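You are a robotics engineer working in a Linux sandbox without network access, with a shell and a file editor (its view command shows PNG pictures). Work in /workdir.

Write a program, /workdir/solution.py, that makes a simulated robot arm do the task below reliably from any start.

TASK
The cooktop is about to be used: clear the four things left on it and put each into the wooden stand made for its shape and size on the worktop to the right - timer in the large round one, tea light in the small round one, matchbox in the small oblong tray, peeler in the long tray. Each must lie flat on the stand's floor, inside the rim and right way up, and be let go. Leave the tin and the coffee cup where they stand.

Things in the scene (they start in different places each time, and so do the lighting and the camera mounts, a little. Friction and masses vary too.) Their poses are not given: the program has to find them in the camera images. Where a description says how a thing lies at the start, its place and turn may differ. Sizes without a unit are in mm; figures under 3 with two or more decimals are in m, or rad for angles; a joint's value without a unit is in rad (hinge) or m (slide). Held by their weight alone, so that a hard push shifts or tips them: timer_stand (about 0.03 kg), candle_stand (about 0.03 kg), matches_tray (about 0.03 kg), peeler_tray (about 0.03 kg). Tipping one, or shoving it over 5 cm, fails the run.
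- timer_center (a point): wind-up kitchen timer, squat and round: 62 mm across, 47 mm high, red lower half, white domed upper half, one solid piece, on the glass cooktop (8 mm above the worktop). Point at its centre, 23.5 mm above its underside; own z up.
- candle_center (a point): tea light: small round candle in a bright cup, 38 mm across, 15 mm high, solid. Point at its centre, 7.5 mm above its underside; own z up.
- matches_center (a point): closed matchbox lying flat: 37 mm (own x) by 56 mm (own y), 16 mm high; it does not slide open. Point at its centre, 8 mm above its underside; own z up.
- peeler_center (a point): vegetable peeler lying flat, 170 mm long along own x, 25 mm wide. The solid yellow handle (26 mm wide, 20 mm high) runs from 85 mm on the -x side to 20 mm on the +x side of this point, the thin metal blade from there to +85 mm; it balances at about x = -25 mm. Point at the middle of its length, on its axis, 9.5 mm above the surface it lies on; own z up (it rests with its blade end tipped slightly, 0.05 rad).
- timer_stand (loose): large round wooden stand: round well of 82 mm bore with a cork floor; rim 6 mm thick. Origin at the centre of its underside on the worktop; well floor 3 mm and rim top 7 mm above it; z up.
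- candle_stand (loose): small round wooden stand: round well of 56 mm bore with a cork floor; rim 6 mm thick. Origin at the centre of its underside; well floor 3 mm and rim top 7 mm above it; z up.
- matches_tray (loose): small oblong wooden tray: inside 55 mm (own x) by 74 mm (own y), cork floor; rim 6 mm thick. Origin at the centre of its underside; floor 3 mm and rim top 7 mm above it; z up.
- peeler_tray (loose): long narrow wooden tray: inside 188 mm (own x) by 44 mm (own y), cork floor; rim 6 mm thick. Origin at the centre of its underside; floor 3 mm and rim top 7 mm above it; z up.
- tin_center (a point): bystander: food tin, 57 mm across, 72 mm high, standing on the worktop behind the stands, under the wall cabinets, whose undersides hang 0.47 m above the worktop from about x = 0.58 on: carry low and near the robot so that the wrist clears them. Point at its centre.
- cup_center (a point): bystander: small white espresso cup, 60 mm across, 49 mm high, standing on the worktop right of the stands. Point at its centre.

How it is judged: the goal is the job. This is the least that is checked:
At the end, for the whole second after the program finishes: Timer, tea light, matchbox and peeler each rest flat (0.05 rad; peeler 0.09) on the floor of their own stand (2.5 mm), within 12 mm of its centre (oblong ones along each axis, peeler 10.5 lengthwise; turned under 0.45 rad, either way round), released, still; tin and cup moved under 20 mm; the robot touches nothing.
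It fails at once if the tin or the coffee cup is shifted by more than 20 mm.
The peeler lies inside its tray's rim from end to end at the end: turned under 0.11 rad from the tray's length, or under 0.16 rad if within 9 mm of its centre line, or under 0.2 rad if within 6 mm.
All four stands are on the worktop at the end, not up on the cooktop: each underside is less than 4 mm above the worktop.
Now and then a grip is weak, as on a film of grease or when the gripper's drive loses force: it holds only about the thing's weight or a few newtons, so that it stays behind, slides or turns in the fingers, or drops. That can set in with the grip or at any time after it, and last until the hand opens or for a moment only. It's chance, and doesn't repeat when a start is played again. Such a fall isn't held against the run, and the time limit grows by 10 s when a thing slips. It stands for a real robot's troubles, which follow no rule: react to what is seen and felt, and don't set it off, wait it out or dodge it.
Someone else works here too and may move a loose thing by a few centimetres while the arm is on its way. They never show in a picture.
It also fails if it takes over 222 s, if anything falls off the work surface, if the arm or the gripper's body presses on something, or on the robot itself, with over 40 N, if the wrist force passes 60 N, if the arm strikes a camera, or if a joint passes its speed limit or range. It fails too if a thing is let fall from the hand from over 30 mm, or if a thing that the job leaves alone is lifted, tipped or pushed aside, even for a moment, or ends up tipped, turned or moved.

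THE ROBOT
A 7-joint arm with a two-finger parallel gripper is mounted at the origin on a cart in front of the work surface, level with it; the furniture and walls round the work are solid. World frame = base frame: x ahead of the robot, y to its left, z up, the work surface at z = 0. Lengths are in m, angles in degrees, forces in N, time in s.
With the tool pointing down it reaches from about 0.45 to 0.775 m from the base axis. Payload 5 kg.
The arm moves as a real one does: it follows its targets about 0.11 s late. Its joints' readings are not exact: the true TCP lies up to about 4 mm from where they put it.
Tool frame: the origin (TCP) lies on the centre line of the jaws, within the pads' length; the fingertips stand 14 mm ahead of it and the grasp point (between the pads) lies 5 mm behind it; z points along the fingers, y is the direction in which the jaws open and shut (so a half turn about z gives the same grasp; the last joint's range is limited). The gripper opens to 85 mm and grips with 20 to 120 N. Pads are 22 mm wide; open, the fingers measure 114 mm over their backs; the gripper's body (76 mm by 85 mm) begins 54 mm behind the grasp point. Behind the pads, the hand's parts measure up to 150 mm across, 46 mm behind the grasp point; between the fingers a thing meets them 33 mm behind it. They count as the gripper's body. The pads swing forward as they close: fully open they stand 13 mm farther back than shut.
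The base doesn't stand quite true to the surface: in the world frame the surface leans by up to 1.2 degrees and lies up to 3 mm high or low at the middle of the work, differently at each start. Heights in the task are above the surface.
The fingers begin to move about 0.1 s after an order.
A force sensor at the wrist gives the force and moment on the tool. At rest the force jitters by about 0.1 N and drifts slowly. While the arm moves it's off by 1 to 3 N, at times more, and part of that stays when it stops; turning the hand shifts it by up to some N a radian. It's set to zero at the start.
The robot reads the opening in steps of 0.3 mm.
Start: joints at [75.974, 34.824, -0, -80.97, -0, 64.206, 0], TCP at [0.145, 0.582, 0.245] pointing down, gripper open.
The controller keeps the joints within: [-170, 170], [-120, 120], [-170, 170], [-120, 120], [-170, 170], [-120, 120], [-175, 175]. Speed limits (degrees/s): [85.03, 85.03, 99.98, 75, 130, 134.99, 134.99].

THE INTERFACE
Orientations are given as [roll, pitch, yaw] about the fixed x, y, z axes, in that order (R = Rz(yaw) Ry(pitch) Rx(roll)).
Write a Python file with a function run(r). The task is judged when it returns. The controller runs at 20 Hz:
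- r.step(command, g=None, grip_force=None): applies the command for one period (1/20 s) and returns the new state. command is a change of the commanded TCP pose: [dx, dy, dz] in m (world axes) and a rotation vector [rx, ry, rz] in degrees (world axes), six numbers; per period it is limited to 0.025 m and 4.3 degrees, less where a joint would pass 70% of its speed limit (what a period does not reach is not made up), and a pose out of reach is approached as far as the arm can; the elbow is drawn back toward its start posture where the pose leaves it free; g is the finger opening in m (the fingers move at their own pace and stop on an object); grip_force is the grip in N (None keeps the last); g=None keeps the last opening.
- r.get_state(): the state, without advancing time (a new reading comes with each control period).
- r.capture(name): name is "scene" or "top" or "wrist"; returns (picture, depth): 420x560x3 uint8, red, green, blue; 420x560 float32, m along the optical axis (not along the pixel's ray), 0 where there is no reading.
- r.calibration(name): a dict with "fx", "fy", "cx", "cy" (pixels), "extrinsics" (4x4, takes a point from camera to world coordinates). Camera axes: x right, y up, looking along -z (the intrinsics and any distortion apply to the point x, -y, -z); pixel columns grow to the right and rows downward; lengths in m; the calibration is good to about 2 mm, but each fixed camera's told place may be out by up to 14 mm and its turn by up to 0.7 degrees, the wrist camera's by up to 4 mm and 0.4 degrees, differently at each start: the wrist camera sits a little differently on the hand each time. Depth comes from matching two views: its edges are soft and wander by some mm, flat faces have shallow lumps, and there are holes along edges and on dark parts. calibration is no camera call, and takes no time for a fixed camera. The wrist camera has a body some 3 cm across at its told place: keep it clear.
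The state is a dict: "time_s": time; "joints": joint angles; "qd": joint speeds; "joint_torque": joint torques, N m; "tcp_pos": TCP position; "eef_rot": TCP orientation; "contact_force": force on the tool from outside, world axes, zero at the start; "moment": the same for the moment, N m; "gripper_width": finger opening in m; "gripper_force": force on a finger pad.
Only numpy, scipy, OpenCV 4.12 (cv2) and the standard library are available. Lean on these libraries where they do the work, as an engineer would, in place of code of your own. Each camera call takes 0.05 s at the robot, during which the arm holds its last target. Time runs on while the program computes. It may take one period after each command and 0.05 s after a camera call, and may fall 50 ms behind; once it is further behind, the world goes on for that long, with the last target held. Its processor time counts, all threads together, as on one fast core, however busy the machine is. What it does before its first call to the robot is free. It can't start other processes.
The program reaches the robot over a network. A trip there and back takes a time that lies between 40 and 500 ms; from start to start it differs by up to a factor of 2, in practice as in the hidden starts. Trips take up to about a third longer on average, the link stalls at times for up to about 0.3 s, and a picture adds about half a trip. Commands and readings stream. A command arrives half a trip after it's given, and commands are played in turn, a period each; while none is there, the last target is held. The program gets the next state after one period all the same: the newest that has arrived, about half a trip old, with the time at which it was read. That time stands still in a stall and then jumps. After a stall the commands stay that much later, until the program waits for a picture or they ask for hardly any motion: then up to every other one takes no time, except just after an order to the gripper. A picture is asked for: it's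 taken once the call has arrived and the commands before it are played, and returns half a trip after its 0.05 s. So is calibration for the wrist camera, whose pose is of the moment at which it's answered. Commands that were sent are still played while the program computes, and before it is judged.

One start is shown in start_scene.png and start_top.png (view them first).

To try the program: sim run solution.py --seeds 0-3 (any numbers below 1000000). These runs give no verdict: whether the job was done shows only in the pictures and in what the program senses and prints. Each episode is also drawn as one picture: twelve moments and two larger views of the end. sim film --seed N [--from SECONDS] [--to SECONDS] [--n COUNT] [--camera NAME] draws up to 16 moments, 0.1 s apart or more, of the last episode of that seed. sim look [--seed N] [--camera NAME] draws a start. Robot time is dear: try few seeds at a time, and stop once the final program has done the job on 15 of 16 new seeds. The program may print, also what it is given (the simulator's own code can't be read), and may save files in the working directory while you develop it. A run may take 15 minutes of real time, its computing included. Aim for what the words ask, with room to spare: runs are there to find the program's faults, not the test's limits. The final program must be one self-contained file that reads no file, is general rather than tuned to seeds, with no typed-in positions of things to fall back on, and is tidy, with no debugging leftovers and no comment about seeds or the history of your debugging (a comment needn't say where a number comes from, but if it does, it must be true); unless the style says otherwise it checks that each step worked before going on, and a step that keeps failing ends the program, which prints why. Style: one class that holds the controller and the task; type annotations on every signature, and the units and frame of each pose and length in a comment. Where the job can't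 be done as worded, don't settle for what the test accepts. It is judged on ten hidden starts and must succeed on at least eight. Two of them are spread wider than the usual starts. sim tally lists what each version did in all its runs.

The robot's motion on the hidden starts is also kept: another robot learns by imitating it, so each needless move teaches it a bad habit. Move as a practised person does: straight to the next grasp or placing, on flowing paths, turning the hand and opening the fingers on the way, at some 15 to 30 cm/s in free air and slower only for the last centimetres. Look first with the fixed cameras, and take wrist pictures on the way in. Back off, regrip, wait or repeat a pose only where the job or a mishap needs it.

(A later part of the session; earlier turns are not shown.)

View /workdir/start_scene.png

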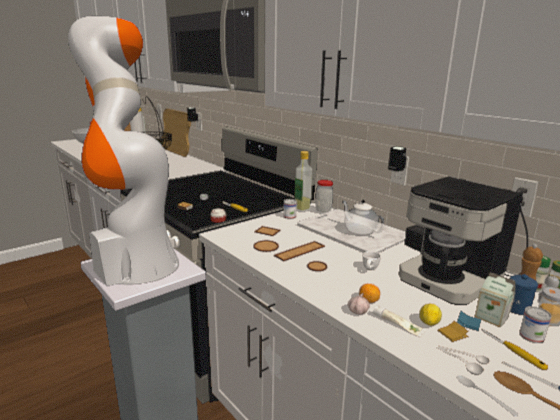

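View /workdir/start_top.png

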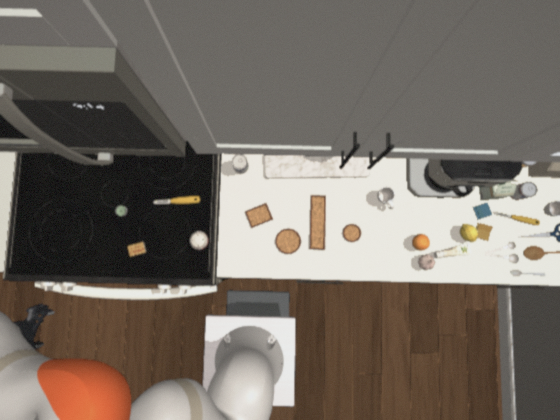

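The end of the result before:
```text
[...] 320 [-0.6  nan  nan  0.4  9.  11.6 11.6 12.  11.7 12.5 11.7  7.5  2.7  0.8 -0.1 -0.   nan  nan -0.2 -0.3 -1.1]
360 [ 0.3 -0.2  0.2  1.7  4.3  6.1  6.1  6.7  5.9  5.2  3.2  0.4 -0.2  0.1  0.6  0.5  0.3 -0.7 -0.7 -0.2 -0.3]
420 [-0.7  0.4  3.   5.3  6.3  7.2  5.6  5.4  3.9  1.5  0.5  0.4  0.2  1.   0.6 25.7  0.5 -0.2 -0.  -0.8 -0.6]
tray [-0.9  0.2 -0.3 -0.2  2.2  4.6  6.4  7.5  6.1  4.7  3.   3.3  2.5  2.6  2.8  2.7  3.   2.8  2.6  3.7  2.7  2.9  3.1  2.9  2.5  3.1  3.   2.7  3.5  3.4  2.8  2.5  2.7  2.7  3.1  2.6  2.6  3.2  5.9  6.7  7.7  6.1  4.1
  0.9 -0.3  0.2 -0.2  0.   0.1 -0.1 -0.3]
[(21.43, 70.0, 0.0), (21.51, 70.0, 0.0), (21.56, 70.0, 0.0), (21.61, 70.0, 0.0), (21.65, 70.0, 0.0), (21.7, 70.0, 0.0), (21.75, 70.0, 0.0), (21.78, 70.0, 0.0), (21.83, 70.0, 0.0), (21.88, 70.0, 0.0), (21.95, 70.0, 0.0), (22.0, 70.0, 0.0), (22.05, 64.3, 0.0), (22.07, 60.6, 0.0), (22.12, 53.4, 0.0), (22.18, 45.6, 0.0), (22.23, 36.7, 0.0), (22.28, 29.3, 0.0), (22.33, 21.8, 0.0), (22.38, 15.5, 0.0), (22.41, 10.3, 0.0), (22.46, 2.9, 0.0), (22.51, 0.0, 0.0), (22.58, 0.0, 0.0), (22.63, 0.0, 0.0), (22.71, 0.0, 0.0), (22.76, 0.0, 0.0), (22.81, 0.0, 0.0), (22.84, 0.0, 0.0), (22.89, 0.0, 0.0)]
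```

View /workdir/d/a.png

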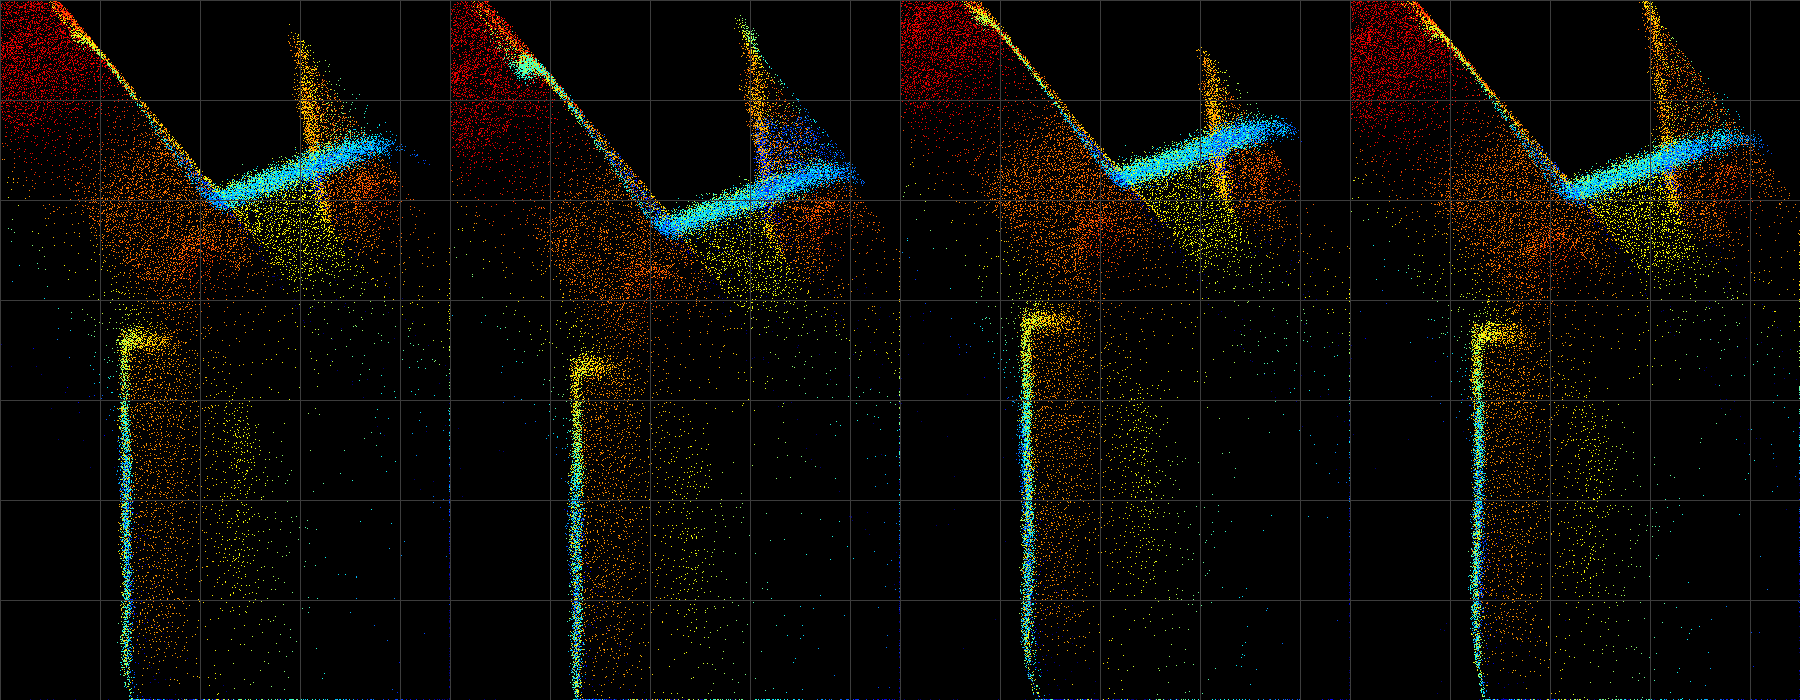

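```bash
cd /workdir; cat > solution.py <<'E'
"""Clear the timer, tea light, matchbox and peeler off the cooktop into their stands.

The top camera gives the layout. One wrist depth picture on the way in fixes each grasp
and each placing, and one more, taken as the fingers open, checks the result.

Lengths are in m, angles in rad, forces in N and times in s. The frames are:
  world    the robot's base frame.
  surface  world x and y, with the height h above the (slightly leaning) worktop.
  tool     origin at the TCP, z along the fingers, y along the jaws, camera on the +x side.
  own      origin under the middle of a thing or stand, x along its length, z up.
A *spot* is [x, y, yaw, h of the underside] of an own frame, in the surface frame.
A *pose* is [x, y, z, tilt about x, tilt about y, yaw] of the TCP, in the world frame.
A *hold* is [x, z, pitch] of a held thing's own frame, seen from the TCP: x along tool x,
z up the hand (tool -z), pitch positive when the thing's tool +x end is raised.
"""
from __future__ import annotations

from types import SimpleNamespace
from typing import Any, Callable

import cv2
import numpy as np
from scipy.ndimage import gaussian_filter1d
from scipy.spatial import ConvexHull, cKDTree
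from scipy.spatial.transform import Rotation

MM = 0.001
PERIOD = 0.05  # s, one control period

# Outlines [x, y] and upper contours [x, z] as the depth camera sees them: m, own frame.
CIRCLE = np.array([[np.cos(a), np.sin(a)] for a in np.linspace(0, 2 * np.pi, 36, endpoint=False)])
SQUARE = np.array([[1.0, 1.0], [-1.0, 1.0], [-1.0, -1.0], [1.0, -1.0]])
THINGS = {
    # width: between the pads; grip_x: own x of the grasp; band: own z range of the top's
    # points; waist: own z of the widest section; well: the stand's inner outline.
    "timer": SimpleNamespace(
        round=True, width=62 * MM, height=47 * MM, grip_x=0.0,
        band=(22 * MM, 53 * MM), waist=24 * MM,
        outline=CIRCLE * 31 * MM, well=CIRCLE * 41 * MM, rim=CIRCLE * 47 * MM,
        contour=MM * np.array([[-31, 0], [-31, 27], [-29, 34], [-24, 42], [-15, 45.5], [0, 47],
                               [15, 45.5], [24, 42], [29, 34], [31, 27], [31, 0]])),
    "tea light": SimpleNamespace(
        round=True, width=38 * MM, height=15 * MM, grip_x=0.0,
        band=(4 * MM, 14.5 * MM), waist=10 * MM,
        outline=CIRCLE * 19 * MM, well=CIRCLE * 28 * MM, rim=CIRCLE * 34 * MM,
        contour=MM * np.array([[-19, 0], [-18.5, 13], [-15, 9], [-9, 6.5],
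                               [9, 6.5], [15, 9], [18.5, 13], [19, 0]])),
    "matchbox": SimpleNamespace(
        round=False, width=37 * MM, height=16 * MM, grip_x=0.0,
        band=(10 * MM, 22 * MM), waist=14 * MM,
        outline=SQUARE * [28, 18.5] * MM, well=SQUARE * [37, 27.5] * MM,
        rim=SQUARE * [43, 33.5] * MM,
        contour=MM * np.array([[-28, 0], [-28, 16], [28, 16], [28, 0]])),
    "peeler": SimpleNamespace(
        round=False, width=26 * MM, height=20 * MM, grip_x=-25 * MM,
        band=(4.5 * MM, 22 * MM), waist=7 * MM,
        outline=MM * np.array([[-85, 8], [-78, 12], [-20, 12.5], [20, 8], [22, 6.5], [76, 6], [85, 1],
                               [85, -1], [76, -6], [22, -6.5], [20, -8], [-20, -12.5], [-78, -12],
                               [-85, -8]]),
        well=SQUARE * [94, 22] * MM, rim=SQUARE * [100, 28] * MM,
        contour=MM * np.array([[-85, 4], [-82, 13.5], [-60, 15], [-20, 16.3], [0, 16.3], [18, 13],
                               [21, 7.5], [80, 7.5], [85, 5]])),
}

# Heights above the worktop, m.
COOKTOP_H = 8 * MM
GLASS_H = 9 * MM  # the cooktop as the depth camera sees it
FLOOR_H = 3 * MM  # a stand's floor
RIM_H = 7 * MM  # a stand's rim
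PICK_LOOK_H = 0.092  # TCP while looking at a thing; the wrist stays below the cabinets
PLACE_LOOK_H = 0.042  # a held thing's underside while looking at its stand

TIP_H = 6 * MM  # fingertips above a thing's underside, so that they clear the rim
CLEARANCE = 18 * MM  # above whatever a path crosses
RELEASE_GAP = 0.5 * MM  # between a thing and the stand's floor as it is let go
SEATED = 6.5 * MM  # largest accepted offset of a thing from its stand's centre
GRIP_FORCE = 30.0  # N
BUMP_FORCE = 12.0  # N, a change of the wrist force that stops a move
EMPTY_WIDTH = 8 * MM  # the jaws hold nothing below this opening
FULL_WIDTH = 85 * MM
SPEED = 0.27  # m/s in free air
ACCELERATION = 0.8  # m/s^2
MIN_REACH = 0.435  # m from the base axis, where the elbow is close to its limit
MAX_TWIST = np.radians(155)  # of the hand against the arm's own heading
MAX_TRIES = 5  # per thing


class CooktopClearer:
    """The arm's controller, its perception and the task."""

    def __init__(self, robot: Any) -> None:
        self.robot = robot
        self.state: dict[str, Any] = robot.get_state()
        self.pose = self.read_pose()  # commanded pose, world
        self.opening = FULL_WIDTH  # commanded finger opening, m
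        self.plane = np.zeros(3)  # worktop in the world: z = plane . [x, y, 1]
        self.things: dict[str, np.ndarray] = {}  # spots
        self.stands: dict[str, np.ndarray] = {}  # spots, by the name of their thing
        self.clutter = np.empty((0, 3))  # points on other tall things, m, surface
        self.cooktop = np.empty((0, 2), np.float32)  # outline, m, world x and y
        self.rays = np.empty((0, 0, 3), np.float32)  # wrist pixels at unit depth, tool axes
        self.lens = np.zeros(3)  # wrist camera's place, m, tool
        self.held: str | None = None
        self.hold = np.zeros(3)  # of the held thing
        self.reversed = False  # the held thing's own x runs against tool x

    # ------------------------------------------------------------------ geometry

    @staticmethod
    def wrap(angle: Any, period: float = 2 * np.pi) -> Any:
        """The angle (rad) brought within half a period of zero."""
        return (angle + period / 2) % period - period / 2

    @staticmethod
    def turn(xy: np.ndarray, yaw: float) -> np.ndarray:
        """Plane points or vectors (m) turned anticlockwise by yaw (rad)."""
        c, s = np.cos(yaw), np.sin(yaw)
        return np.asarray(xy) @ np.array([[c, s], [-s, c]])

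    @staticmethod
    def densify(line: np.ndarray, step: float) -> np.ndarray:
        """A polyline resampled evenly, at most step (m) apart."""
        along = np.r_[0, np.cumsum(np.linalg.norm(np.diff(line, axis=0), axis=1))]
        at = np.linspace(0, along[-1], max(int(along[-1] / step) + 2, 3))
        return np.column_stack([np.interp(at, along, column) for column in line.T])

    @staticmethod
    def rotation(pose: np.ndarray) -> Rotation:
        """The tool's orientation in the world for a pose."""
        return Rotation.from_rotvec([*pose[3:5], 0]) * Rotation.from_euler("xyz", [np.pi, 0, pose[5]])

    @staticmethod
    def tip_reach(width: float) -> float:
        """Tool z (m) of the fingertips at an opening (m): the pads swing on 57 mm links."""
        return float(np.sqrt(57.15**2 - (width / MM / 2 - 5.5) ** 2) - 42.9) * MM

    @staticmethod
    def twist(xy: np.ndarray, yaw: float) -> float:
        """A hand yaw (rad) against the heading of the arm that reaches for xy (m, world)."""
        return yaw - float(np.arctan2(xy[1], xy[0]))

    @staticmethod
    def fit_plane(points: np.ndarray, tolerances: tuple[float, ...]) -> np.ndarray:
        """[a, b, c] of the main plane z = a x + b y + c in points (m), by shrinking tolerances (m)."""
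        basis = np.column_stack([points[:, :2], np.ones(len(points))])
        plane = np.array([0, 0, np.median(points[:, 2])])
        for tolerance in tolerances:
            near = np.abs(points[:, 2] - basis @ plane) < tolerance
            plane = np.linalg.lstsq(basis[near], points[near, 2], rcond=None)[0]
        return plane

    def worktop_z(self, xy: np.ndarray) -> Any:
        """World z (m) of the worktop under xy (m, world)."""
        return xy @ self.plane[:2] + self.plane[2]

    def pose_at(self, xy: np.ndarray, h: float, yaw: float, pitch: float = 0.0) -> np.ndarray:
        """The pose at xy, h (m, surface), square to the worktop but for pitch (rad, +x side up)."""
        tilt = np.array([self.plane[1], -self.plane[0]]) + self.turn([0, -pitch], yaw)
        return np.array([*xy, h + self.worktop_z(xy), *tilt, yaw])

    def obstacles(self, skip: str | None) -> np.ndarray:
        """Points (m, surface) on the tops of the clutter and of all things but one."""
        clouds = [self.clutter]
        for name, spot in self.things.items():
            if name != skip:
                thing = THINGS[name]
                edge = self.densify(np.vstack([thing.outline, thing.outline[0]]), 6 * MM)
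                xy = spot[:2] + self.turn(edge, spot[2])
                clouds.append(np.column_stack([xy, np.full(len(xy), spot[3] + thing.height)]))
        return np.vstack(clouds)

    # ------------------------------------------------------------------ motion

    def read_pose(self) -> np.ndarray:
        """The measured pose, its yaw counted so that the twist is under half a turn."""
        position = self.state["tcp_pos"]
        tool = Rotation.from_euler("xyz", self.state["eef_rot"], degrees=True)
        tilt = Rotation.align_vectors([tool.apply([0, 0, 1])], [[0, 0, -1]])[0]
        x_axis = (tilt.inv() * tool).apply([1, 0, 0])
        heading = np.arctan2(position[1], position[0])
        yaw = heading + self.wrap(np.arctan2(x_axis[1], x_axis[0]) - heading)
        return np.array([*position, *tilt.as_rotvec()[:2], yaw])

    def step(self, pose: np.ndarray) -> None:
        """Command a pose (world) and the present opening for one period."""
        spin = (self.rotation(pose) * self.rotation(self.pose).inv()).as_rotvec(degrees=True)
        self.state = self.robot.step([*(pose[:3] - self.pose[:3]), *spin], self.opening, GRIP_FORCE)
        self.pose = pose

    def wait_for(self, condition: Callable[[], bool], timeout: float) -> bool:
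        """Hold the pose until the condition is met; False if timeout (s) passes first."""
        for _ in range(round(timeout / PERIOD)):
            self.step(self.pose)
            if condition():
                return True
        return False

    def footprint(self) -> tuple[float, float, float, float]:
        """The fingers and their load: least and largest tool x, half width, depth below the TCP (m)."""
        if self.held is None:
            return -14 * MM, 14 * MM, self.opening / 2 + 15 * MM, self.tip_reach(self.opening)
        side = self.held_side(self.hold)
        return side[:, 0].min(), side[:, 0].max(), THINGS[self.held].width / 2 + 15 * MM, -side[:, 1].min()

    def held_side(self, hold: np.ndarray) -> np.ndarray:
        """The held thing's side view for a hold: [along tool x, up the hand] from the TCP, m."""
        contour = THINGS[self.held].contour
        side = np.vstack([contour, contour * [1, 0]]) * [-1 if self.reversed else 1, 1]
        return hold[:2] + self.turn(side, hold[2])

    def route(self, goal: np.ndarray) -> np.ndarray:
        """Poses (world) of one low arch from here to the goal, over what lies between."""
        share = np.linspace(0, 1, 40)
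        poses = self.pose + share[:, None] * (goal - self.pose)
        radius = np.linalg.norm(poses[:, :2], axis=1)
        least = min(radius[0], radius[-1], MIN_REACH + 0.02)
        poses[:, :2] *= np.maximum(1, least / radius)[:, None]

        back, front, half_width, depth = self.footprint()
        points, margin = self.obstacles(self.held), 20 * MM
        needed = np.empty(len(poses))
        for i, pose in enumerate(poses):
            x, y = self.turn(points[:, :2] - pose[:2], -pose[5]).T
            under = (x > back - margin) & (x < front + margin) & (np.abs(y) < half_width + margin)
            needed[i] = points[under, 2].max(initial=GLASS_H) + CLEARANCE + depth
        needed += self.worktop_z(poses[:, :2])
        needed[[0, -1]] = np.maximum(needed[[0, -1]], [self.pose[2], goal[2]])
        arch = np.vstack([np.column_stack([share, needed]), [[0, -1], [1, -1]]])
        corners = np.sort([i for i in ConvexHull(arch).vertices if i < len(share)])
        poses[:, 2] = np.interp(share, share[corners], needed[corners])
        return np.vstack([self.pose, poses, goal])

    def schedule(self, route: np.ndarray, soft_start: bool, soft_end: bool) -> np.ndarray:
        """One pose (world) per period along the rounded route, slow at the soft ends."""
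        scale = np.array([1, 1, 1, 0.1, 0.1, 0.1])  # m of path per m or rad
        path = self.densify(route * scale, 2 * MM)
        path = np.pad(path, ((40, 40), (0, 0)), "reflect", reflect_type="odd")
        path = gaussian_filter1d(path, 7.5, axis=0)[40:-40]
        steps = np.maximum(np.linalg.norm(np.diff(path, axis=0), axis=1), 1e-9)
        along = np.r_[0, np.cumsum(steps)]
        poses = path / scale

        # The links are 0.42 and 0.40 m long; the shoulder is 0.36 m up, the wrist 0.286 m above the TCP.
        span = np.hypot(np.linalg.norm(poses[:, :2], axis=1), poses[:, 2] + 0.286 - 0.36)
        elbow = np.arccos(np.clip((span**2 - 0.42**2 - 0.40**2) / (2 * 0.42 * 0.40), -1, 1))
        twist = poses[:, 5] - np.arctan2(poses[:, 1], poses[:, 0])
        speed = np.full(len(path), SPEED)
        for angle, rate in ((elbow, 42), (twist, 75), (poses[:, 5], 70), (poses[:, 3], 25), (poses[:, 4], 25)):
            speed = np.minimum(speed, np.radians(rate) / (np.abs(np.gradient(angle, along)) + 1e-9))
        bend = np.linalg.norm(np.gradient(np.gradient(path, along, axis=0), along, axis=0), axis=1)
        speed = np.minimum(speed, np.sqrt(ACCELERATION / (bend + 1e-9)))
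        if soft_start:
            speed = np.minimum(speed, 0.05 + 6 * along)
        if soft_end:
            speed = np.minimum(speed, 0.025 + 4 * (along[-1] - along))
        speed[[0, -1]] = 0
        for i, ds in enumerate(steps):
            speed[i + 1] = min(speed[i + 1], np.sqrt(speed[i] ** 2 + 2 * ACCELERATION * ds))
        for i, ds in reversed(list(enumerate(steps))):
            speed[i] = min(speed[i], np.sqrt(speed[i + 1] ** 2 + 2 * ACCELERATION * ds))
        times = np.r_[0, np.cumsum(2 * steps / (speed[:-1] + speed[1:]))]
        ticks = np.linspace(0, times[-1], int(times[-1] / PERIOD) + 2)[1:]
        return np.column_stack([np.interp(ticks, times, column) for column in poses.T])

    def move(self, goal: np.ndarray, opening: float | None = None, landing: bool = False) -> bool:
        """Go to a pose (world), changing the opening (m) once clear. False if a drop or bump ends it."""
        route = self.route(goal)
        rise = route[1, 2] - route[0, 2]
        poses = self.schedule(route, rise > 10 * MM, landing)
        force = self.state["contact_force"]
        for i, pose in enumerate(poses):
            if opening is not None and (pose[2] > route[1, 2] - 12 * MM or i > len(poses) / 2):
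                self.opening = opening
            self.step(pose)
            if landing and np.linalg.norm(self.state["contact_force"] - force) > BUMP_FORCE:
                self.give_way()
                return False
            if self.dropped():
                self.brake(poses[i:])
                return False
        return True

    def brake(self, ahead: np.ndarray) -> None:
        """Come smoothly to rest along the first of the poses (world) still ahead."""
        for index in np.cumsum([0.8, 0.6, 0.4, 0.2]):
            self.step(np.array([np.interp(index, np.arange(len(ahead)), column) for column in ahead.T]))

    def give_way(self) -> None:
        """Take the load off a contact: go back to just above where it was felt."""
        print("bumped into something on the way down")
        felt = self.pose.copy()
        felt[:3] = self.state["tcp_pos"] + [0, 0, 1.5 * MM]
        for pose in np.linspace(self.pose, felt, 4)[1:]:
            self.step(pose)

    def dropped(self) -> bool:
        """Whether the held thing has just left the jaws; if so, note where that was."""
        if self.held is None:
            return False
        width, name = self.state["gripper_width"], self.held
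        if width > THINGS[name].width - 8 * MM:
            self.things[name][:2] = self.state["tcp_pos"][:2]
        if width > EMPTY_WIDTH:
            return False
        print(f"the {name} slipped out of the fingers")
        self.things[name][3] = COOKTOP_H if self.cooktop_depth(self.things[name][:2]) > 0 else 0.0
        self.held = None
        return True

    # ------------------------------------------------------------------ perception

    @staticmethod
    def pixel_rays(calibration: dict[str, Any]) -> np.ndarray:
        """Each pixel's ray at unit depth, in world axes."""
        row, column = np.mgrid[:420, :560]
        rays = np.dstack([(column - calibration["cx"]) / calibration["fx"],
                          (calibration["cy"] - row) / calibration["fy"], -np.ones(row.shape)])
        return rays @ calibration["extrinsics"][:3, :3].T

    def cooktop_depth(self, xy: np.ndarray) -> float:
        """How far (m) a point (m, world) lies inside the cooktop's outline; negative outside."""
        return cv2.pointPolygonTest(self.cooktop, (float(xy[0]), float(xy[1])), True)

    def match(self, xy: np.ndarray, votes: np.ndarray, shape: list[np.ndarray], centre: np.ndarray,
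              reach: float, yaws: np.ndarray, cell: float) -> tuple[np.ndarray, float]:
        """Fit a shape (outlines, m, own) to points (m) that vote +1 for "on it" and -1 for "off it".

        Searches within reach (m) of centre, on a grid of the given cell (m). Returns [x, y, yaw]
        and a score: the share of the shape that is seen, less whatever contradicts it.
        """
        margin = max(round(5 * MM / cell), 2)
        half = int(np.linalg.norm(shape[0], axis=1).max() / cell) + margin + 1
        free = int(np.ceil(reach / cell))
        size = 2 * (half + free) + 1
        index = np.rint((xy - centre) / cell).astype(int) + half + free
        inside = ((index >= 0) & (index < size)).all(axis=1)
        flat = index[inside, 1] * size + index[inside, 0]
        count = np.bincount(flat, minlength=size**2)
        full = np.median(count[count > 0]) * 0.6 if len(flat) else 1
        grid = np.bincount(flat, votes[inside], size**2) / np.maximum(count, full)
        grid = grid.reshape(size, size).astype(np.float32)
        grid = np.dstack([grid, np.maximum(grid, 0)])
        brush = cv2.getStructuringElement(cv2.MORPH_ELLIPSE, (2 * margin + 1,) * 2)
        best, found = -np.inf, np.zeros(3)
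        for yaw in yaws:
            body = np.zeros((4 * (2 * half + 1),) * 2, np.uint8)
            cv2.fillPoly(body, [np.rint(4 * (self.turn(line, yaw) / cell + half) + 1.5).astype(np.int32)
                                for line in shape], 255)
            body = cv2.resize(body, None, fx=0.25, fy=0.25, interpolation=cv2.INTER_AREA).astype(np.float32)
            around = cv2.dilate(body, brush) - body
            scores = cv2.matchTemplate(grid, np.dstack([body / body.sum(), -around / around.sum()]), cv2.TM_CCORR)
            _, score, _, at = cv2.minMaxLoc(scores)
            if score > best:
                best, found = score, np.array([*(centre + (np.array(at) - free) * cell), yaw])
        return found, best

    def search(self, xy: np.ndarray, votes: np.ndarray, shape: list[np.ndarray], guess: np.ndarray,
               reach: float, sweep: float, cell: float) -> tuple[np.ndarray, float]:
        """Match coarsely within reach (m) and sweep (rad) of a guess [x, y, yaw], then finely at cell (m)."""
        coarse = np.radians(5) * cell / (1.5 * MM) ** 0.5 / cell**0.5
        yaws = guess[2] + coarse * np.arange(-int(sweep / coarse), int(sweep / coarse) + 1)
        found, _ = self.match(xy, votes, shape, guess[:2], reach, yaws, 2 * cell)
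        yaws = found[2] + coarse * np.linspace(-0.6, 0.6, 7) if sweep else found[2:]
        return self.match(xy, votes, shape, found[:2], 5 * cell, yaws, cell)

    def survey(self) -> None:
        """Find the cooktop, the things, the stands and the tall clutter with the top camera."""
        calibration = self.robot.calibration("top")
        picture, depth = self.robot.capture("top")
        rays, lens = self.pixel_rays(calibration), calibration["extrinsics"][:3, 3]
        for _ in range(4):
            depth = np.where(depth > 0, depth, cv2.dilate(depth, np.ones((3, 3))))
        points = lens + rays * cv2.medianBlur(depth, 3)[..., None]
        hue, saturation, value = cv2.split(cv2.cvtColor(cv2.GaussianBlur(picture, (3, 3), 0.6), cv2.COLOR_RGB2HSV))
        nearby = (np.linalg.norm(points[..., :2], axis=2) < 0.9) & (points[..., 0] > 0.22)
        level = nearby & (np.abs(points[..., 2]) < 0.05)
        white = np.percentile(value[level], 80)
        plane = self.fit_plane(points[level & (value > 0.8 * white) & (saturation < 60)][::5], (0.03, 0.01, 0.006))
        height = points[..., 2] - points[..., :2] @ plane[:2] - plane[2]
        normal = np.array([-plane[0], -plane[1], 1])

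        def project(h: float) -> np.ndarray:
            """Where each pixel's ray meets the height h (m, surface): m, world x and y."""
            return lens[:2] + rays[..., :2] * ((plane[2] + h - lens @ normal) / (rays @ normal))[..., None]

        dark = cv2.morphologyEx((level & (value < 0.35 * white)).astype(np.uint8), cv2.MORPH_OPEN, np.ones((5, 5)))
        outlines = cv2.findContours(dark, cv2.RETR_EXTERNAL, cv2.CHAIN_APPROX_SIMPLE)[0]
        if not outlines:
            raise RuntimeError("the top camera does not show the cooktop")
        hull = cv2.convexHull(max(outlines, key=cv2.contourArea))[:, 0]
        self.cooktop = project(GLASS_H)[hull[:, 1], hull[:, 0]].astype(np.float32)
        on_cooktop = cv2.fillConvexPoly(np.zeros(depth.shape, np.uint8), hull, 1) > 0

        bright = on_cooktop & (value > 0.4 * white)
        warm = (hue > 5) & (hue < 35) & (saturation > 70)
        tall = nearby & (height > 28 * MM) & (height < 0.15)
        cork = level & warm & ~on_cooktop & (height < 20 * MM)
        looks = {"timer": bright & ~warm & (height > 20 * MM), "peeler": bright,
                 "matchbox": bright & warm, "tea light": bright & ~warm}
        for name, mask in looks.items():
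            thing = THINGS[name]
            for spots, seen, outline, h, label in ((self.things, mask, thing.outline, COOKTOP_H, name),
                                                   (self.stands, cork, thing.rim, 0.0, f"{name}'s stand")):
                xy = project(h + (thing.waist if spots is self.things else RIM_H))
                for other, spot in self.things.items():
                    if spots is self.things:
                        seen = seen & ~self.covered(xy, THINGS[other].outline, spot, 6 * MM)
                seen = seen & (np.linalg.norm(xy, axis=2) < 0.82)
                if not seen.any():
                    raise RuntimeError(f"the top camera does not show the {label}")
                low, high = xy[seen].min(axis=0), xy[seen].max(axis=0)
                sweep = 0 if thing.round else np.pi if outline is THINGS["peeler"].outline else np.pi / 2
                found, score = self.search(xy[nearby], np.where(seen, 1.0, -1.0)[nearby], [outline],
                                           np.array([*(low + high) / 2, 0]), (high - low).max() / 2, sweep, 3 * MM)
                if score < 0.2:
                    raise RuntimeError(f"the top camera does not show the {label}")
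                spots[name] = np.array([*found, h])
        tall &= ~cv2.dilate(on_cooktop.astype(np.uint8), np.ones((5, 5))).astype(bool)
        self.clutter = np.column_stack([points[tall][:, :2], height[tall]])[::3]

    def covered(self, xy: np.ndarray, outline: np.ndarray, spot: np.ndarray, margin: float) -> np.ndarray:
        """Which points (m, world) lie within margin (m) of the hull of an outline (m, own) at a spot."""
        own = self.turn(xy - spot[:2], -spot[2])
        inside = (np.abs(own) < np.abs(outline).max(axis=0) + margin).all(axis=-1)
        sides = ConvexHull(outline).equations
        inside[inside] = (own[inside] @ sides[:, :2].T + sides[:, 2]).max(axis=1) < margin
        return inside

    def wrist_cloud(self) -> np.ndarray:
        """A wrist picture as points (m, tool), without the blurred ones along depth edges."""
        _, depth = self.robot.capture("wrist")
        self.state = self.robot.get_state()
        kernel = np.ones((3, 3))
        jump = cv2.dilate(depth, kernel) - cv2.erode(np.where(depth > 0, depth, np.float32(9)), kernel)
        good = (depth > 0) & (depth < 0.45) & (jump < 8 * MM)
        return self.lens + self.rays[good] * depth[good, None]

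    def calibrate_wrist(self) -> None:
        """Correct the wrist camera's told place by where it sees the fully open fingers."""
        calibration = self.robot.calibration("wrist")
        tool = self.rotation(self.pose).as_matrix()
        self.rays = (self.pixel_rays(calibration) @ tool).astype(np.float32)
        self.lens = (calibration["extrinsics"][:3, 3] - self.pose[:3]) @ tool
        x, y, z = self.wrist_cloud().T / MM
        pads = (z > -28) & (z < -12)
        faces = [y[pads & (np.abs(x) < 5) & (np.abs(y - side) < 7)] for side in (-43, 43)]
        if min(map(len, faces)) < 30:
            raise RuntimeError("the wrist camera does not show the fingers")
        dy = (np.median(faces[0]) + np.median(faces[1])) / 2
        across = np.abs(y - dy)
        dx = np.percentile(x[pads & (across > 44) & (across < 48) & (x > 3)], 70) - 11  # the pads' edges
        links = (np.abs(x - dx) < 7) & (across > 56) & (across < 64) & (z > -62) & (z < -42)
        dz = np.median(z[links]) + 52.8  # the outer links' upper faces
        self.lens = self.lens - np.array([dx, dy, dz]) * MM

    def look(self) -> SimpleNamespace:
        """Take a wrist picture and refit the worktop.

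        The view holds its points in the tool frame and in the surface frame, and the camera's
        place in the surface frame, all in m.
        """
        for _ in range(2):
            self.step(self.pose)
        tool = self.wrist_cloud()
        pose = self.read_pose()
        self.pose = pose
        rotation = self.rotation(pose).as_matrix()
        points, lens = tool @ rotation.T + pose[:3], rotation @ self.lens + pose[:3]

        sample = points[::150].copy()
        sample[:, 2] -= self.worktop_z(sample[:, :2])
        sample = sample[np.abs(sample[:, 2]) < 30 * MM]
        inside = np.array([self.cooktop_depth(point) for point in sample])
        bare = max(sample[inside > 0.03] - [0, 0, GLASS_H], sample[inside < -0.03], key=len)
        if len(bare) < 50:
            raise RuntimeError("the wrist camera shows too little of the work surface")
        self.plane = self.plane + self.fit_plane(bare, (5 * MM, 3 * MM, 2 * MM, 1.3 * MM, 1.3 * MM))
        points[:, 2] -= self.worktop_z(points[:, :2])
        lens[2] -= self.worktop_z(lens[:2])
        return SimpleNamespace(tool=tool, points=points, lens=lens)

    @staticmethod
    def slice_votes(view: SimpleNamespace, low: float, high: float, ceiling: float,
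                    waist: float) -> tuple[np.ndarray, np.ndarray]:
        """Points (m, world x and y) and their votes for a top between low and high (m, surface).

        A ray that ends lower votes against it where it passes the waist height; points above
        the ceiling may only hide it, and have no vote.
        """
        points = view.points[view.points[:, 2] < ceiling]
        h = points[:, 2]
        share = np.where(h < low, (waist - h) / (view.lens[2] - h), 0)
        xy = points[:, :2] + share[:, None] * (view.lens[:2] - points[:, :2])
        return xy, np.where((h >= low) & (h <= high), 1.0, -1.0)

    def find_thing(self, view: SimpleNamespace, name: str) -> bool:
        """Update a thing's spot from a view: near its last spot, or else anywhere and on any level."""
        thing, last = THINGS[name], self.things[name]
        tries = [(last[3], 0.06, np.radians(30))]
        tries += [(h, 0.12, np.pi) for h in (COOKTOP_H, FLOOR_H, 0.0)]
        best, spot = 0.4, None
        for h, reach, sweep in tries:
            low, high = h + thing.band[0], h + thing.band[1]
            xy, votes = self.slice_votes(view, low, high, high + 20 * MM, h + thing.waist)
            found, score = self.search(xy, votes, [thing.outline], last, reach, 0 if thing.round else sweep, MM)
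            if score > best:
                best, spot = score, np.array([*found, h])
            if best > 0.62:
                break
        if spot is None:
            return False
        x, y = self.turn(view.points[:, :2] - spot[:2], -spot[2]).T
        rest = view.points[:, 2] - np.interp(x, *thing.contour.T)
        crest = (np.abs(x - thing.grip_x) < 13 * MM) & (np.abs(y) < 4 * MM) & (np.abs(rest - spot[3]) < 10 * MM)
        if crest.sum() > 30:
            spot[3] = np.median(rest[crest])
        self.things[name] = spot
        return True

    def find_stand(self, view: SimpleNamespace, name: str) -> bool:
        """Update a stand's spot from its rim in a view."""
        thing = THINGS[name]
        xy, votes = self.slice_votes(view, RIM_H - 2 * MM, RIM_H + 3 * MM, RIM_H + 3 * MM, RIM_H)
        found, score = self.search(xy, votes, [thing.rim, thing.well], self.stands[name], 0.07,
                                   0 if thing.round else np.radians(30), MM)
        if score < 0.2:
            return False
        self.stands[name] = np.array([*found, 0.0])
        return True

    def find_hold(self, view: SimpleNamespace) -> None:
        """Update the hold if the thing's contour between the fingers shows that it slid or turned."""
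        thing = THINGS[self.held]
        x, y, z = view.tool.T
        h = view.points[:, 2]
        strip = np.column_stack([x, -z])[(np.abs(y) < 4 * MM) & (z > -38 * MM) & (h > 12 * MM)
                                         & (np.abs(x) < np.ptp(thing.contour[:, 0]) / 2 + 30 * MM)]
        if len(strip) < 50:
            return
        strip = strip[:: len(strip) // 250 + 1]
        contour = cKDTree(self.densify(thing.contour * [-1 if self.reversed else 1, 1], 0.5 * MM))

        def misfit(holds: np.ndarray) -> np.ndarray:
            """Mean capped distance (m) of the strip from the contour, for each hold."""
            offset = strip - holds[:, None, :2]
            c, s = np.cos(holds[:, 2:]), np.sin(holds[:, 2:])
            own = np.dstack([c * offset[..., 0] + s * offset[..., 1], c * offset[..., 1] - s * offset[..., 0]])
            return np.minimum(contour.query(own, distance_upper_bound=6 * MM)[0], 6 * MM).mean(axis=1)

        before = misfit(self.hold[None])[0]
        if before < 1.2 * MM:
            return
        best, spread = self.hold, np.array([12 * MM, 12 * MM, np.radians(40)])
        grid = np.stack(np.meshgrid(np.linspace(-1, 1, 5), np.linspace(-1, 1, 7), np.linspace(-1, 1, 9)), -1).reshape(-1, 3)
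        for _ in range(4):
            holds = best + grid * spread
            # Turn each trial hold about the pads, not about the thing's own origin.
            holds[:, :2] += [self.turn(best[:2], pitch) - best[:2] for pitch in holds[:, 2] - best[2]]
            errors = misfit(holds)
            best, spread = holds[errors.argmin()], spread * 0.4
        if errors.min() < 0.7 * before:
            print(f"the {self.held} has moved in the fingers")
            self.hold = best

    def seated(self, name: str) -> bool:
        """Whether a thing, as last seen, lies on the floor of its stand, central and clear of the rim."""
        thing, spot, stand = THINGS[name], self.things[name], self.stands[name]
        corners = spot[:2] + self.turn(thing.outline, spot[2])
        return bool(np.linalg.norm(spot[:2] - stand[:2]) < SEATED and abs(spot[3] - FLOOR_H) < 2 * MM
                    and self.covered(corners, thing.well, stand, -1 * MM).all())

    # ------------------------------------------------------------------ planning

    def crowding(self, points: np.ndarray, xy: np.ndarray, yaw: float, tip_h: float, opening: float) -> float:
        """Cost of the hand standing close to points, with its tips at xy and tip_h (all m, surface)."""
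        points = points[points[:, 2] > tip_h - 1.5 * MM]
        x, y = np.abs(self.turn(points[:, :2] - xy, -yaw)).T
        backs = opening / 2 + 14.5 * MM
        half_width = np.interp(points[:, 2] - tip_h, [0, 28 * MM, 55 * MM], [backs - 4 * MM, backs, 75 * MM])
        gap = np.maximum(x - 14 * MM, y - half_width).min(initial=1.0)
        return float(max(0, 12 * MM - gap) * 100 + max(0, 3 * MM - gap) * 1500)

    def hand_yaws(self, xy: np.ndarray, axis: float | None) -> np.ndarray:
        """Hand yaws (rad) within the wrist's range at xy (m, world): along an axis (rad), or any."""
        heading = np.arctan2(xy[1], xy[0])
        if axis is None:
            twists = self.twist(self.pose[:2], self.pose[5]) + np.radians(np.arange(-180, 180, 15))
        else:
            twists = self.wrap(axis - heading + np.array([0, np.pi]))
        return heading + twists[np.abs(twists) < MAX_TWIST]

    def plan_place(self, name: str, offset: float, twist: float, points: np.ndarray) -> tuple[float, float]:
        """Cost and hand yaw (rad) for placing a thing held offset (m, tool x) at a twist (rad)."""
        thing, stand = THINGS[name], self.stands[name]
        options = []
        for yaw in self.hand_yaws(stand[:2], None if thing.round else stand[2]):
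            xy = stand[:2] - self.turn([offset, 0], yaw)
            cost = abs(self.twist(xy, yaw) - twist) + 100 * max(0, MIN_REACH - np.linalg.norm(xy))
            cost += self.crowding(points, xy, yaw, FLOOR_H + TIP_H, thing.width + 14 * MM)
            options.append((cost, yaw))
        return min(options)

    def plan_grasp(self, name: str, points: np.ndarray) -> SimpleNamespace:
        """The grasp with the most room among points (m, surface) and the least turning.

        It holds the TCP's xy and h (m, surface), the yaw (rad), the opening (m) and a cost.
        """
        thing, spot = THINGS[name], self.things[name]
        points = points[np.linalg.norm(points[:, :2] - spot[:2], axis=1) < 0.14]
        now = self.twist(self.pose[:2], self.pose[5])
        options = []
        for yaw in self.hand_yaws(spot[:2], None if thing.round else spot[2]):
            for shift in (0,) if thing.round else (0, -10 * MM, 10 * MM):
                xy = spot[:2] + self.turn([thing.grip_x + shift, 0], spot[2])
                twist = self.twist(xy, yaw)
                effort = abs(twist - now) + 0.3 * abs(twist) + 80 * abs(shift)
                effort += 100 * max(0, MIN_REACH - np.linalg.norm(xy))
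                if not thing.round:
                    offset = self.turn(spot[:2] - xy, -yaw)[0]
                    effort += self.plan_place(name, offset, twist, np.empty((0, 3)))[0]
                for slack, lift in ((24 * MM, 0), (12 * MM, 0), (12 * MM, 3 * MM)):
                    opening, tip_h = min(thing.width + slack, FULL_WIDTH), spot[3] + TIP_H + lift
                    cost = effort + 30 * (24 * MM - slack) + 300 * lift + self.crowding(points, xy, yaw, tip_h, opening)
                    options.append(SimpleNamespace(xy=xy, h=tip_h + self.tip_reach(thing.width), yaw=yaw,
                                                   opening=opening, cost=cost))
        return min(options, key=lambda grasp: grasp.cost)

    def choose(self, names: list[str]) -> str:
        """The thing to clear next: easy to grasp, near, and with a low way to its stand."""
        def cost(name: str) -> float:
            points = self.obstacles(name)
            way = self.densify(np.array([self.things[name][:2], self.stands[name][:2]]), 0.02)
            crossed = points[cKDTree(way).query(points[:, :2])[0] < 0.06, 2].max(initial=0)
            distance = np.linalg.norm(self.things[name][:2] - self.pose[:2])
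            return self.plan_grasp(name, points).cost + 30 * crossed + 2 * distance
        return min(names, key=cost)

    def viewpoint(self, xy: np.ndarray, h: float, yaw: float, back: float) -> np.ndarray:
        """A pose at h on the way in to xy (m, surface), set back (m, tool -x) for a clear view."""
        way = xy - self.pose[:2]
        sideways = np.clip(self.turn(way, -yaw)[1] * 0.1, -15 * MM, 15 * MM)
        at = xy - self.turn([back, sideways], yaw)
        return self.pose_at(at * max(1, (MIN_REACH - 0.01) / np.linalg.norm(at)), h, yaw)

    # ------------------------------------------------------------------ the task

    def approach(self, name: str) -> SimpleNamespace:
        """Go to a thing, opening the fingers, and return the view that shows it."""
        for shift in ((0, 0), (0, -0.09), (0, 0.09), (-0.09, 0), (0.06, 0)):  # m, world
            grasp = self.plan_grasp(name, self.obstacles(name))
            self.move(self.viewpoint(grasp.xy + shift, PICK_LOOK_H, grasp.yaw, 15 * MM), grasp.opening)
            view = self.look()
            if self.find_thing(view, name):
                return view
        raise RuntimeError(f"the {name} is not to be seen upright near where it last was")

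    def pick(self, name: str, view: SimpleNamespace) -> bool:
        """Grasp a thing just seen in a view; True once the pads press on its full width."""
        thing, spot = THINGS[name], self.things[name]
        others = view.points[::6]
        others = others[(others[:, 2] > spot[3] + 4 * MM) & (others[:, 2] < PICK_LOOK_H - 25 * MM)]
        others = others[~self.covered(others[:, :2], thing.outline, spot, 7 * MM)]
        if len(others) > 8:
            others = others[cKDTree(others).query(others, 6)[0][:, -1] < 5 * MM]
        grasp = self.plan_grasp(name, others)
        if not self.move(self.pose_at(grasp.xy, grasp.h, grasp.yaw), grasp.opening, landing=True):
            return False
        self.opening = 0.0
        self.wait_for(lambda: self.state["gripper_force"] > GRIP_FORCE / 2
                      or self.state["gripper_width"] < EMPTY_WIDTH, 1.5)
        width, force = self.state["gripper_width"], self.state["gripper_force"]
        if abs(width - thing.width) > 7 * MM or force < GRIP_FORCE / 2:
            print(f"poor grip on the {name}: {width / MM:.0f} mm, {force:.0f} N")
            self.let_go(grasp.opening)
            self.wait_for(lambda: self.state["gripper_width"] > grasp.opening - 4 * MM, 1.5)
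            return False
        self.held = name
        self.reversed = not thing.round and np.cos(grasp.yaw - spot[2]) < 0
        self.hold = np.array([self.turn(spot[:2] - grasp.xy, -grasp.yaw)[0], spot[3] - grasp.h, 0.0])
        return True

    def let_go(self, opening: float) -> None:
        """Open the fingers to an opening (m), allowing for their delay."""
        self.opening, self.held = min(opening, FULL_WIDTH), None
        for _ in range(3):
            self.step(self.pose)

    def carry(self, name: str) -> bool:
        """Bring the held thing to its stand and find both in a view; False if it drops."""
        thing = THINGS[name]
        for extra in (0, 0.03, -0.04):  # m further back along tool x
            twist = self.twist(self.pose[:2], self.pose[5])
            yaw = self.plan_place(name, self.hold[0], twist, self.obstacles(name))[1]
            xy = self.stands[name][:2] - self.turn([self.hold[0], 0], yaw)
            back = min(20 * MM, 85 * MM - self.hold[0] - thing.rim[:, 0].max())  # keeps the far rim in view
            if not self.move(self.viewpoint(xy, PLACE_LOOK_H + self.footprint()[3], yaw, back + extra)):
                return False
            view = self.look()
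            if self.dropped():
                return False
            self.find_hold(view)
            if self.find_stand(view, name):
                return True
        raise RuntimeError(f"the {name}'s stand is not to be seen near where it last was")

    def place(self, name: str) -> bool:
        """Lower the held thing into its stand and let go; True if it is then seen seated."""
        thing, stand = THINGS[name], self.stands[name]
        twist = self.twist(self.pose[:2], self.pose[5])
        yaw = self.plan_place(name, self.hold[0], twist, self.obstacles(name))[1]
        pitch = np.clip(-self.hold[2], -0.2, 0.2)  # the hand leans to level a thing that has turned
        side = self.turn(self.held_side(self.hold), pitch)
        xy = stand[:2] - self.turn([(side[:, 0].min() + side[:, 0].max()) / 2, 0], yaw)
        h = FLOOR_H + RELEASE_GAP - side[:, 1].min()
        self.move(self.pose_at(xy, h, yaw, pitch), landing=True)
        if self.held is None:
            return False
        self.things[name] = np.array([*stand[:2], yaw + np.pi * self.reversed, FLOOR_H])
        self.let_go(thing.width + 16 * MM)
        view = self.look()
        if not self.wait_for(lambda: self.state["gripper_width"] > self.opening - 4 * MM, 1.5):
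            raise RuntimeError(f"the fingers do not let go of the {name}")
        self.find_stand(view, name)
        return self.find_thing(view, name) and self.seated(name)

    def clear(self, name: str) -> None:
        """Put one thing into its stand, starting over from wherever a mishap leaves it."""
        for _ in range(MAX_TRIES):
            view = self.approach(name)
            near_stand = np.linalg.norm(self.things[name][:2] - self.stands[name][:2]) < 0.03
            if near_stand and self.find_stand(view, name) and self.seated(name):
                return
            if self.pick(name, view) and self.carry(name) and self.place(name):
                return
            print(f"the {name} is not in its stand yet")
        raise RuntimeError(f"the {name} is still not in its stand after {MAX_TRIES} tries")

    def run(self) -> None:
        """Do the whole job, or print why it cannot go on."""
        try:
            self.survey()
            self.calibrate_wrist()
            left = list(THINGS)
            while left:
                name = self.choose(left)
                self.clear(name)
                left.remove(name)
                print(f"the {name} is in its stand")
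        except RuntimeError as error:
            print(f"stopped: {error}")
        h = self.pose[2] - self.worktop_z(self.pose[:2])
        if self.held is None and h < PICK_LOOK_H - 20 * MM:
            self.move(self.pose_at(self.pose[:2], PICK_LOOK_H - 10 * MM, self.pose[5]))


def run(r: Any) -> None:
    """Entry point: clear the cooktop with the robot r."""
    cv2.setNumThreads(1)
    CooktopClearer(r).run()
E
cat > off.py <<'E'
import pickle,glob,numpy as np,time,cv2
import solution as S
cv2.setNumThreads(1)
np.set_printoptions(precision=4,suppress=True,linewidth=200)
class R:
    def __init__(s,o): s.o=o; s.k=0
    def get_state(s): return s.o['caps'][s.k][2]
    def calibration(s,n): return s.o['top'][2] if n=='top' else s.o['cw'][0]
    def capture(s,n): return s.o['top'][:2] if n=='top' else s.o['caps'][s.k][:2]
    def step(s,*a): return s.get_state()
for f in sorted(glob.glob('d/h_*')):
    r=R(pickle.load(open(f,'rb'))); c=S.CooktopClearer(r); print(f)
    sr=c.search; sc=[]
    def search(*a):
        x=sr(*a); sc.append(round(x[1],2)); return x
    c.search=search
    t=time.process_time(); c.survey(); print('survey',time.process_time()-t,sc,len(c.clutter)); c.calibrate_wrist(); print(c.lens)
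    t=time.process_time(); print(c.choose(list(S.THINGS)),time.process_time()-t)
    for k in range(1,9):
        r.k=k; r.step(); t=time.process_time(); v=c.look(); t1=time.process_time()-t; sc.clear()
        D=c.things if k<5 else c.stands
        n=min(D,key=lambda n:np.linalg.norm(D[n][:2]-c.pose[:2])); old=D[n].copy()
        t=time.process_time(); ok=(c.find_thing if k<5 else c.find_stand)(v,n)
        print(' ',n,ok,sc,old,D[n]-old,D[n][3].round(4),'t %.3f %.3f'%(t1,time.process_time()-t))
E
OMP_NUM_THREADS=1 OPENBLAS_NUM_THREADS=1 python3 off.py
```

```text
d/h_20617.pkl
survey 0.9240010700000001 [0.56, 0.49, 0.49, 0.5, 0.45, 0.47, 0.48, 0.44] 532
[ 0.0684  0.001  -0.1282]
timer 0.01083071400000013
  tea light True [0.77] [0.3841 0.4026 0.     0.008 ] [-0.011 -0.004  0.     0.   ] 0.008 t 0.031 0.059
  matchbox True [0.88] [0.526  0.2912 0.7158 0.008 ] [-0.011  -0.008  -0.0143 -0.0003] 0.0077 t 0.033 0.093
  timer True [0.62, 0.62, 0.61, 0.32] [0.4287 0.2512 0.     0.008 ] [ 0.008  -0.016   0.      0.0005] 0.0085 t 0.023 0.182
  peeler True [0.8] [0.4333 0.1698 3.0607 0.008 ] [-0.007  -0.009  -0.0143 -0.0003] 0.0077 t 0.033 0.122
  peeler True [0.46] [0.443  0.006  0.1728 0.    ] [-0.009 -0.005  0.     0.   ] 0.0 t 0.036 0.137
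  matchbox True [0.45] [ 0.446  -0.108   1.0614  0.    ] [-0.01   -0.006  -0.0428  0.    ] 0.0 t 0.030 0.097
  timer True [0.44] [ 0.548 -0.198  0.     0.   ] [-0.009 -0.005  0.     0.   ] 0.0 t 0.028 0.040
  tea light True [0.47] [ 0.386 -0.354  0.     0.   ] [-0.012 -0.008  0.     0.   ] 0.0 t 0.027 0.040
d/h_33168.pkl
survey 0.8863859730000003 [0.54, 0.47, 0.43, 0.46, 0.46, 0.35, 0.58, 0.35] 618
[ 0.0646  0.0017 -0.1308]
peeler 0.008227631000000013
  tea light True [0.82] [0.342  0.3525 0.     0.008 ] [ 0.006  -0.008   0.      0.0001] 0.0081 t 0.026 0.040
  matchbox True [0.88] [0.4874 0.3412 1.3822 0.008 ] [ 0.009  -0.006  -0.0143 -0.0004] 0.0076 t 0.028 0.078
  timer True [0.75] [0.4019 0.2871 0.     0.008 ] [ 0.008  -0.007   0.      0.0007] 0.0087 t 0.030 0.046
  peeler True [0.8] [0.5372 0.2306 0.3456 0.008 ] [ 0.009  -0.006   0.0428 -0.0003] 0.0077 t 0.023 0.131
  peeler True [0.45] [0.4722 0.0443 0.0494 0.    ] [ 0.009 -0.009  0.     0.   ] 0.0 t 0.032 0.143
  timer True [0.49] [ 0.4452 -0.1117  0.      0.    ] [ 0.01  -0.008  0.     0.   ] 0.0 t 0.030 0.043
  tea light False [-0.19] [ 0.5112 -0.2227  0.      0.    ] [0. 0. 0. 0.] 0.0 t 0.030 0.038
  tea light False [0.0] [ 0.5112 -0.2227  0.      0.    ] [0. 0. 0. 0.] 0.0 t 0.030 0.042
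d/h_38637.pkl
survey 0.8921089339999995 [0.58, 0.46, 0.49, 0.45, 0.48, 0.35, 0.5, 0.33] 488
[ 0.0653  0.0013 -0.1263]
timer 0.009508118999999482
  tea light True [0.81] [0.4782 0.4627 0.     0.008 ] [0.002  0.011  0.     0.0001] 0.0081 t 0.030 0.052
  matchbox True [0.88] [ 0.5386  0.406  -1.5303  0.008 ] [ 0.005   0.008   0.0855 -0.0003] 0.0077 t 0.033 0.083
  timer True [0.66] [0.4353 0.304  0.     0.008 ] [-0.009   0.03    0.      0.0006] 0.0086 t 0.026 0.045
  peeler True [0.82] [0.4546 0.1724 2.8138 0.008 ] [ 0.001   0.009   0.     -0.0003] 0.0077 t 0.025 0.124
  timer True [0.53] [0.4433 0.0369 0.     0.    ] [0.    0.008 0.    0.   ] 0.0 t 0.033 0.041
  matchbox False [0.05] [0.4463 0.0309 0.5183 0.    ] [0. 0. 0. 0.] 0.0 t 0.035 0.085
  peeler True [0.39] [ 0.4853 -0.1431  0.2468  0.    ] [-0.003   0.009  -0.0428  0.    ] 0.0 t 0.029 0.140
  tea light False [-0.33] [ 0.4913 -0.4131  0.      0.    ] [0. 0. 0. 0.] 0.0 t 0.030 0.036
d/h_60693.pkl
survey 0.9413860949999995 [0.49, 0.55, 0.45, 0.52, 0.48, 0.52, 0.6, 0.48] 652
[ 0.0673  0.0042 -0.1275]
matchbox 0.013202608999999477
  tea light True [0.79] [0.3984 0.4896 0.     0.008 ] [ 0.013  -0.022   0.      0.0002] 0.0082 t 0.034 0.048
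  peeler True [0.74] [0.5697 0.3587 2.7398 0.008 ] [ 0.009  -0.021  -0.0285 -0.0001] 0.0079 t 0.026 0.122
  timer True [0.67] [0.467  0.3186 0.     0.008 ] [ 0.011  -0.019   0.      0.0009] 0.0089 t 0.026 0.045
  matchbox True [0.89] [0.4243 0.2238 0.3209 0.008 ] [ 0.009  -0.02    0.     -0.0003] 0.0077 t 0.025 0.083
  tea light True [0.47] [0.4178 0.063  0.     0.    ] [ 0.008 -0.02   0.     0.   ] 0.0 t 0.025 0.040
  peeler True [0.47] [ 0.4838 -0.03    0.1234  0.    ] [ 0.01   -0.02    0.0143  0.    ] 0.0 t 0.026 0.146
  matchbox True [0.52] [ 0.4478 -0.291  -0.8886  0.    ] [ 0.007  -0.02   -0.0285  0.    ] 0.0 t 0.026 0.094
  timer True [0.53] [ 0.3488 -0.384   0.      0.    ] [ 0.008 -0.018  0.     0.   ] 0.0 t 0.028 0.044
```

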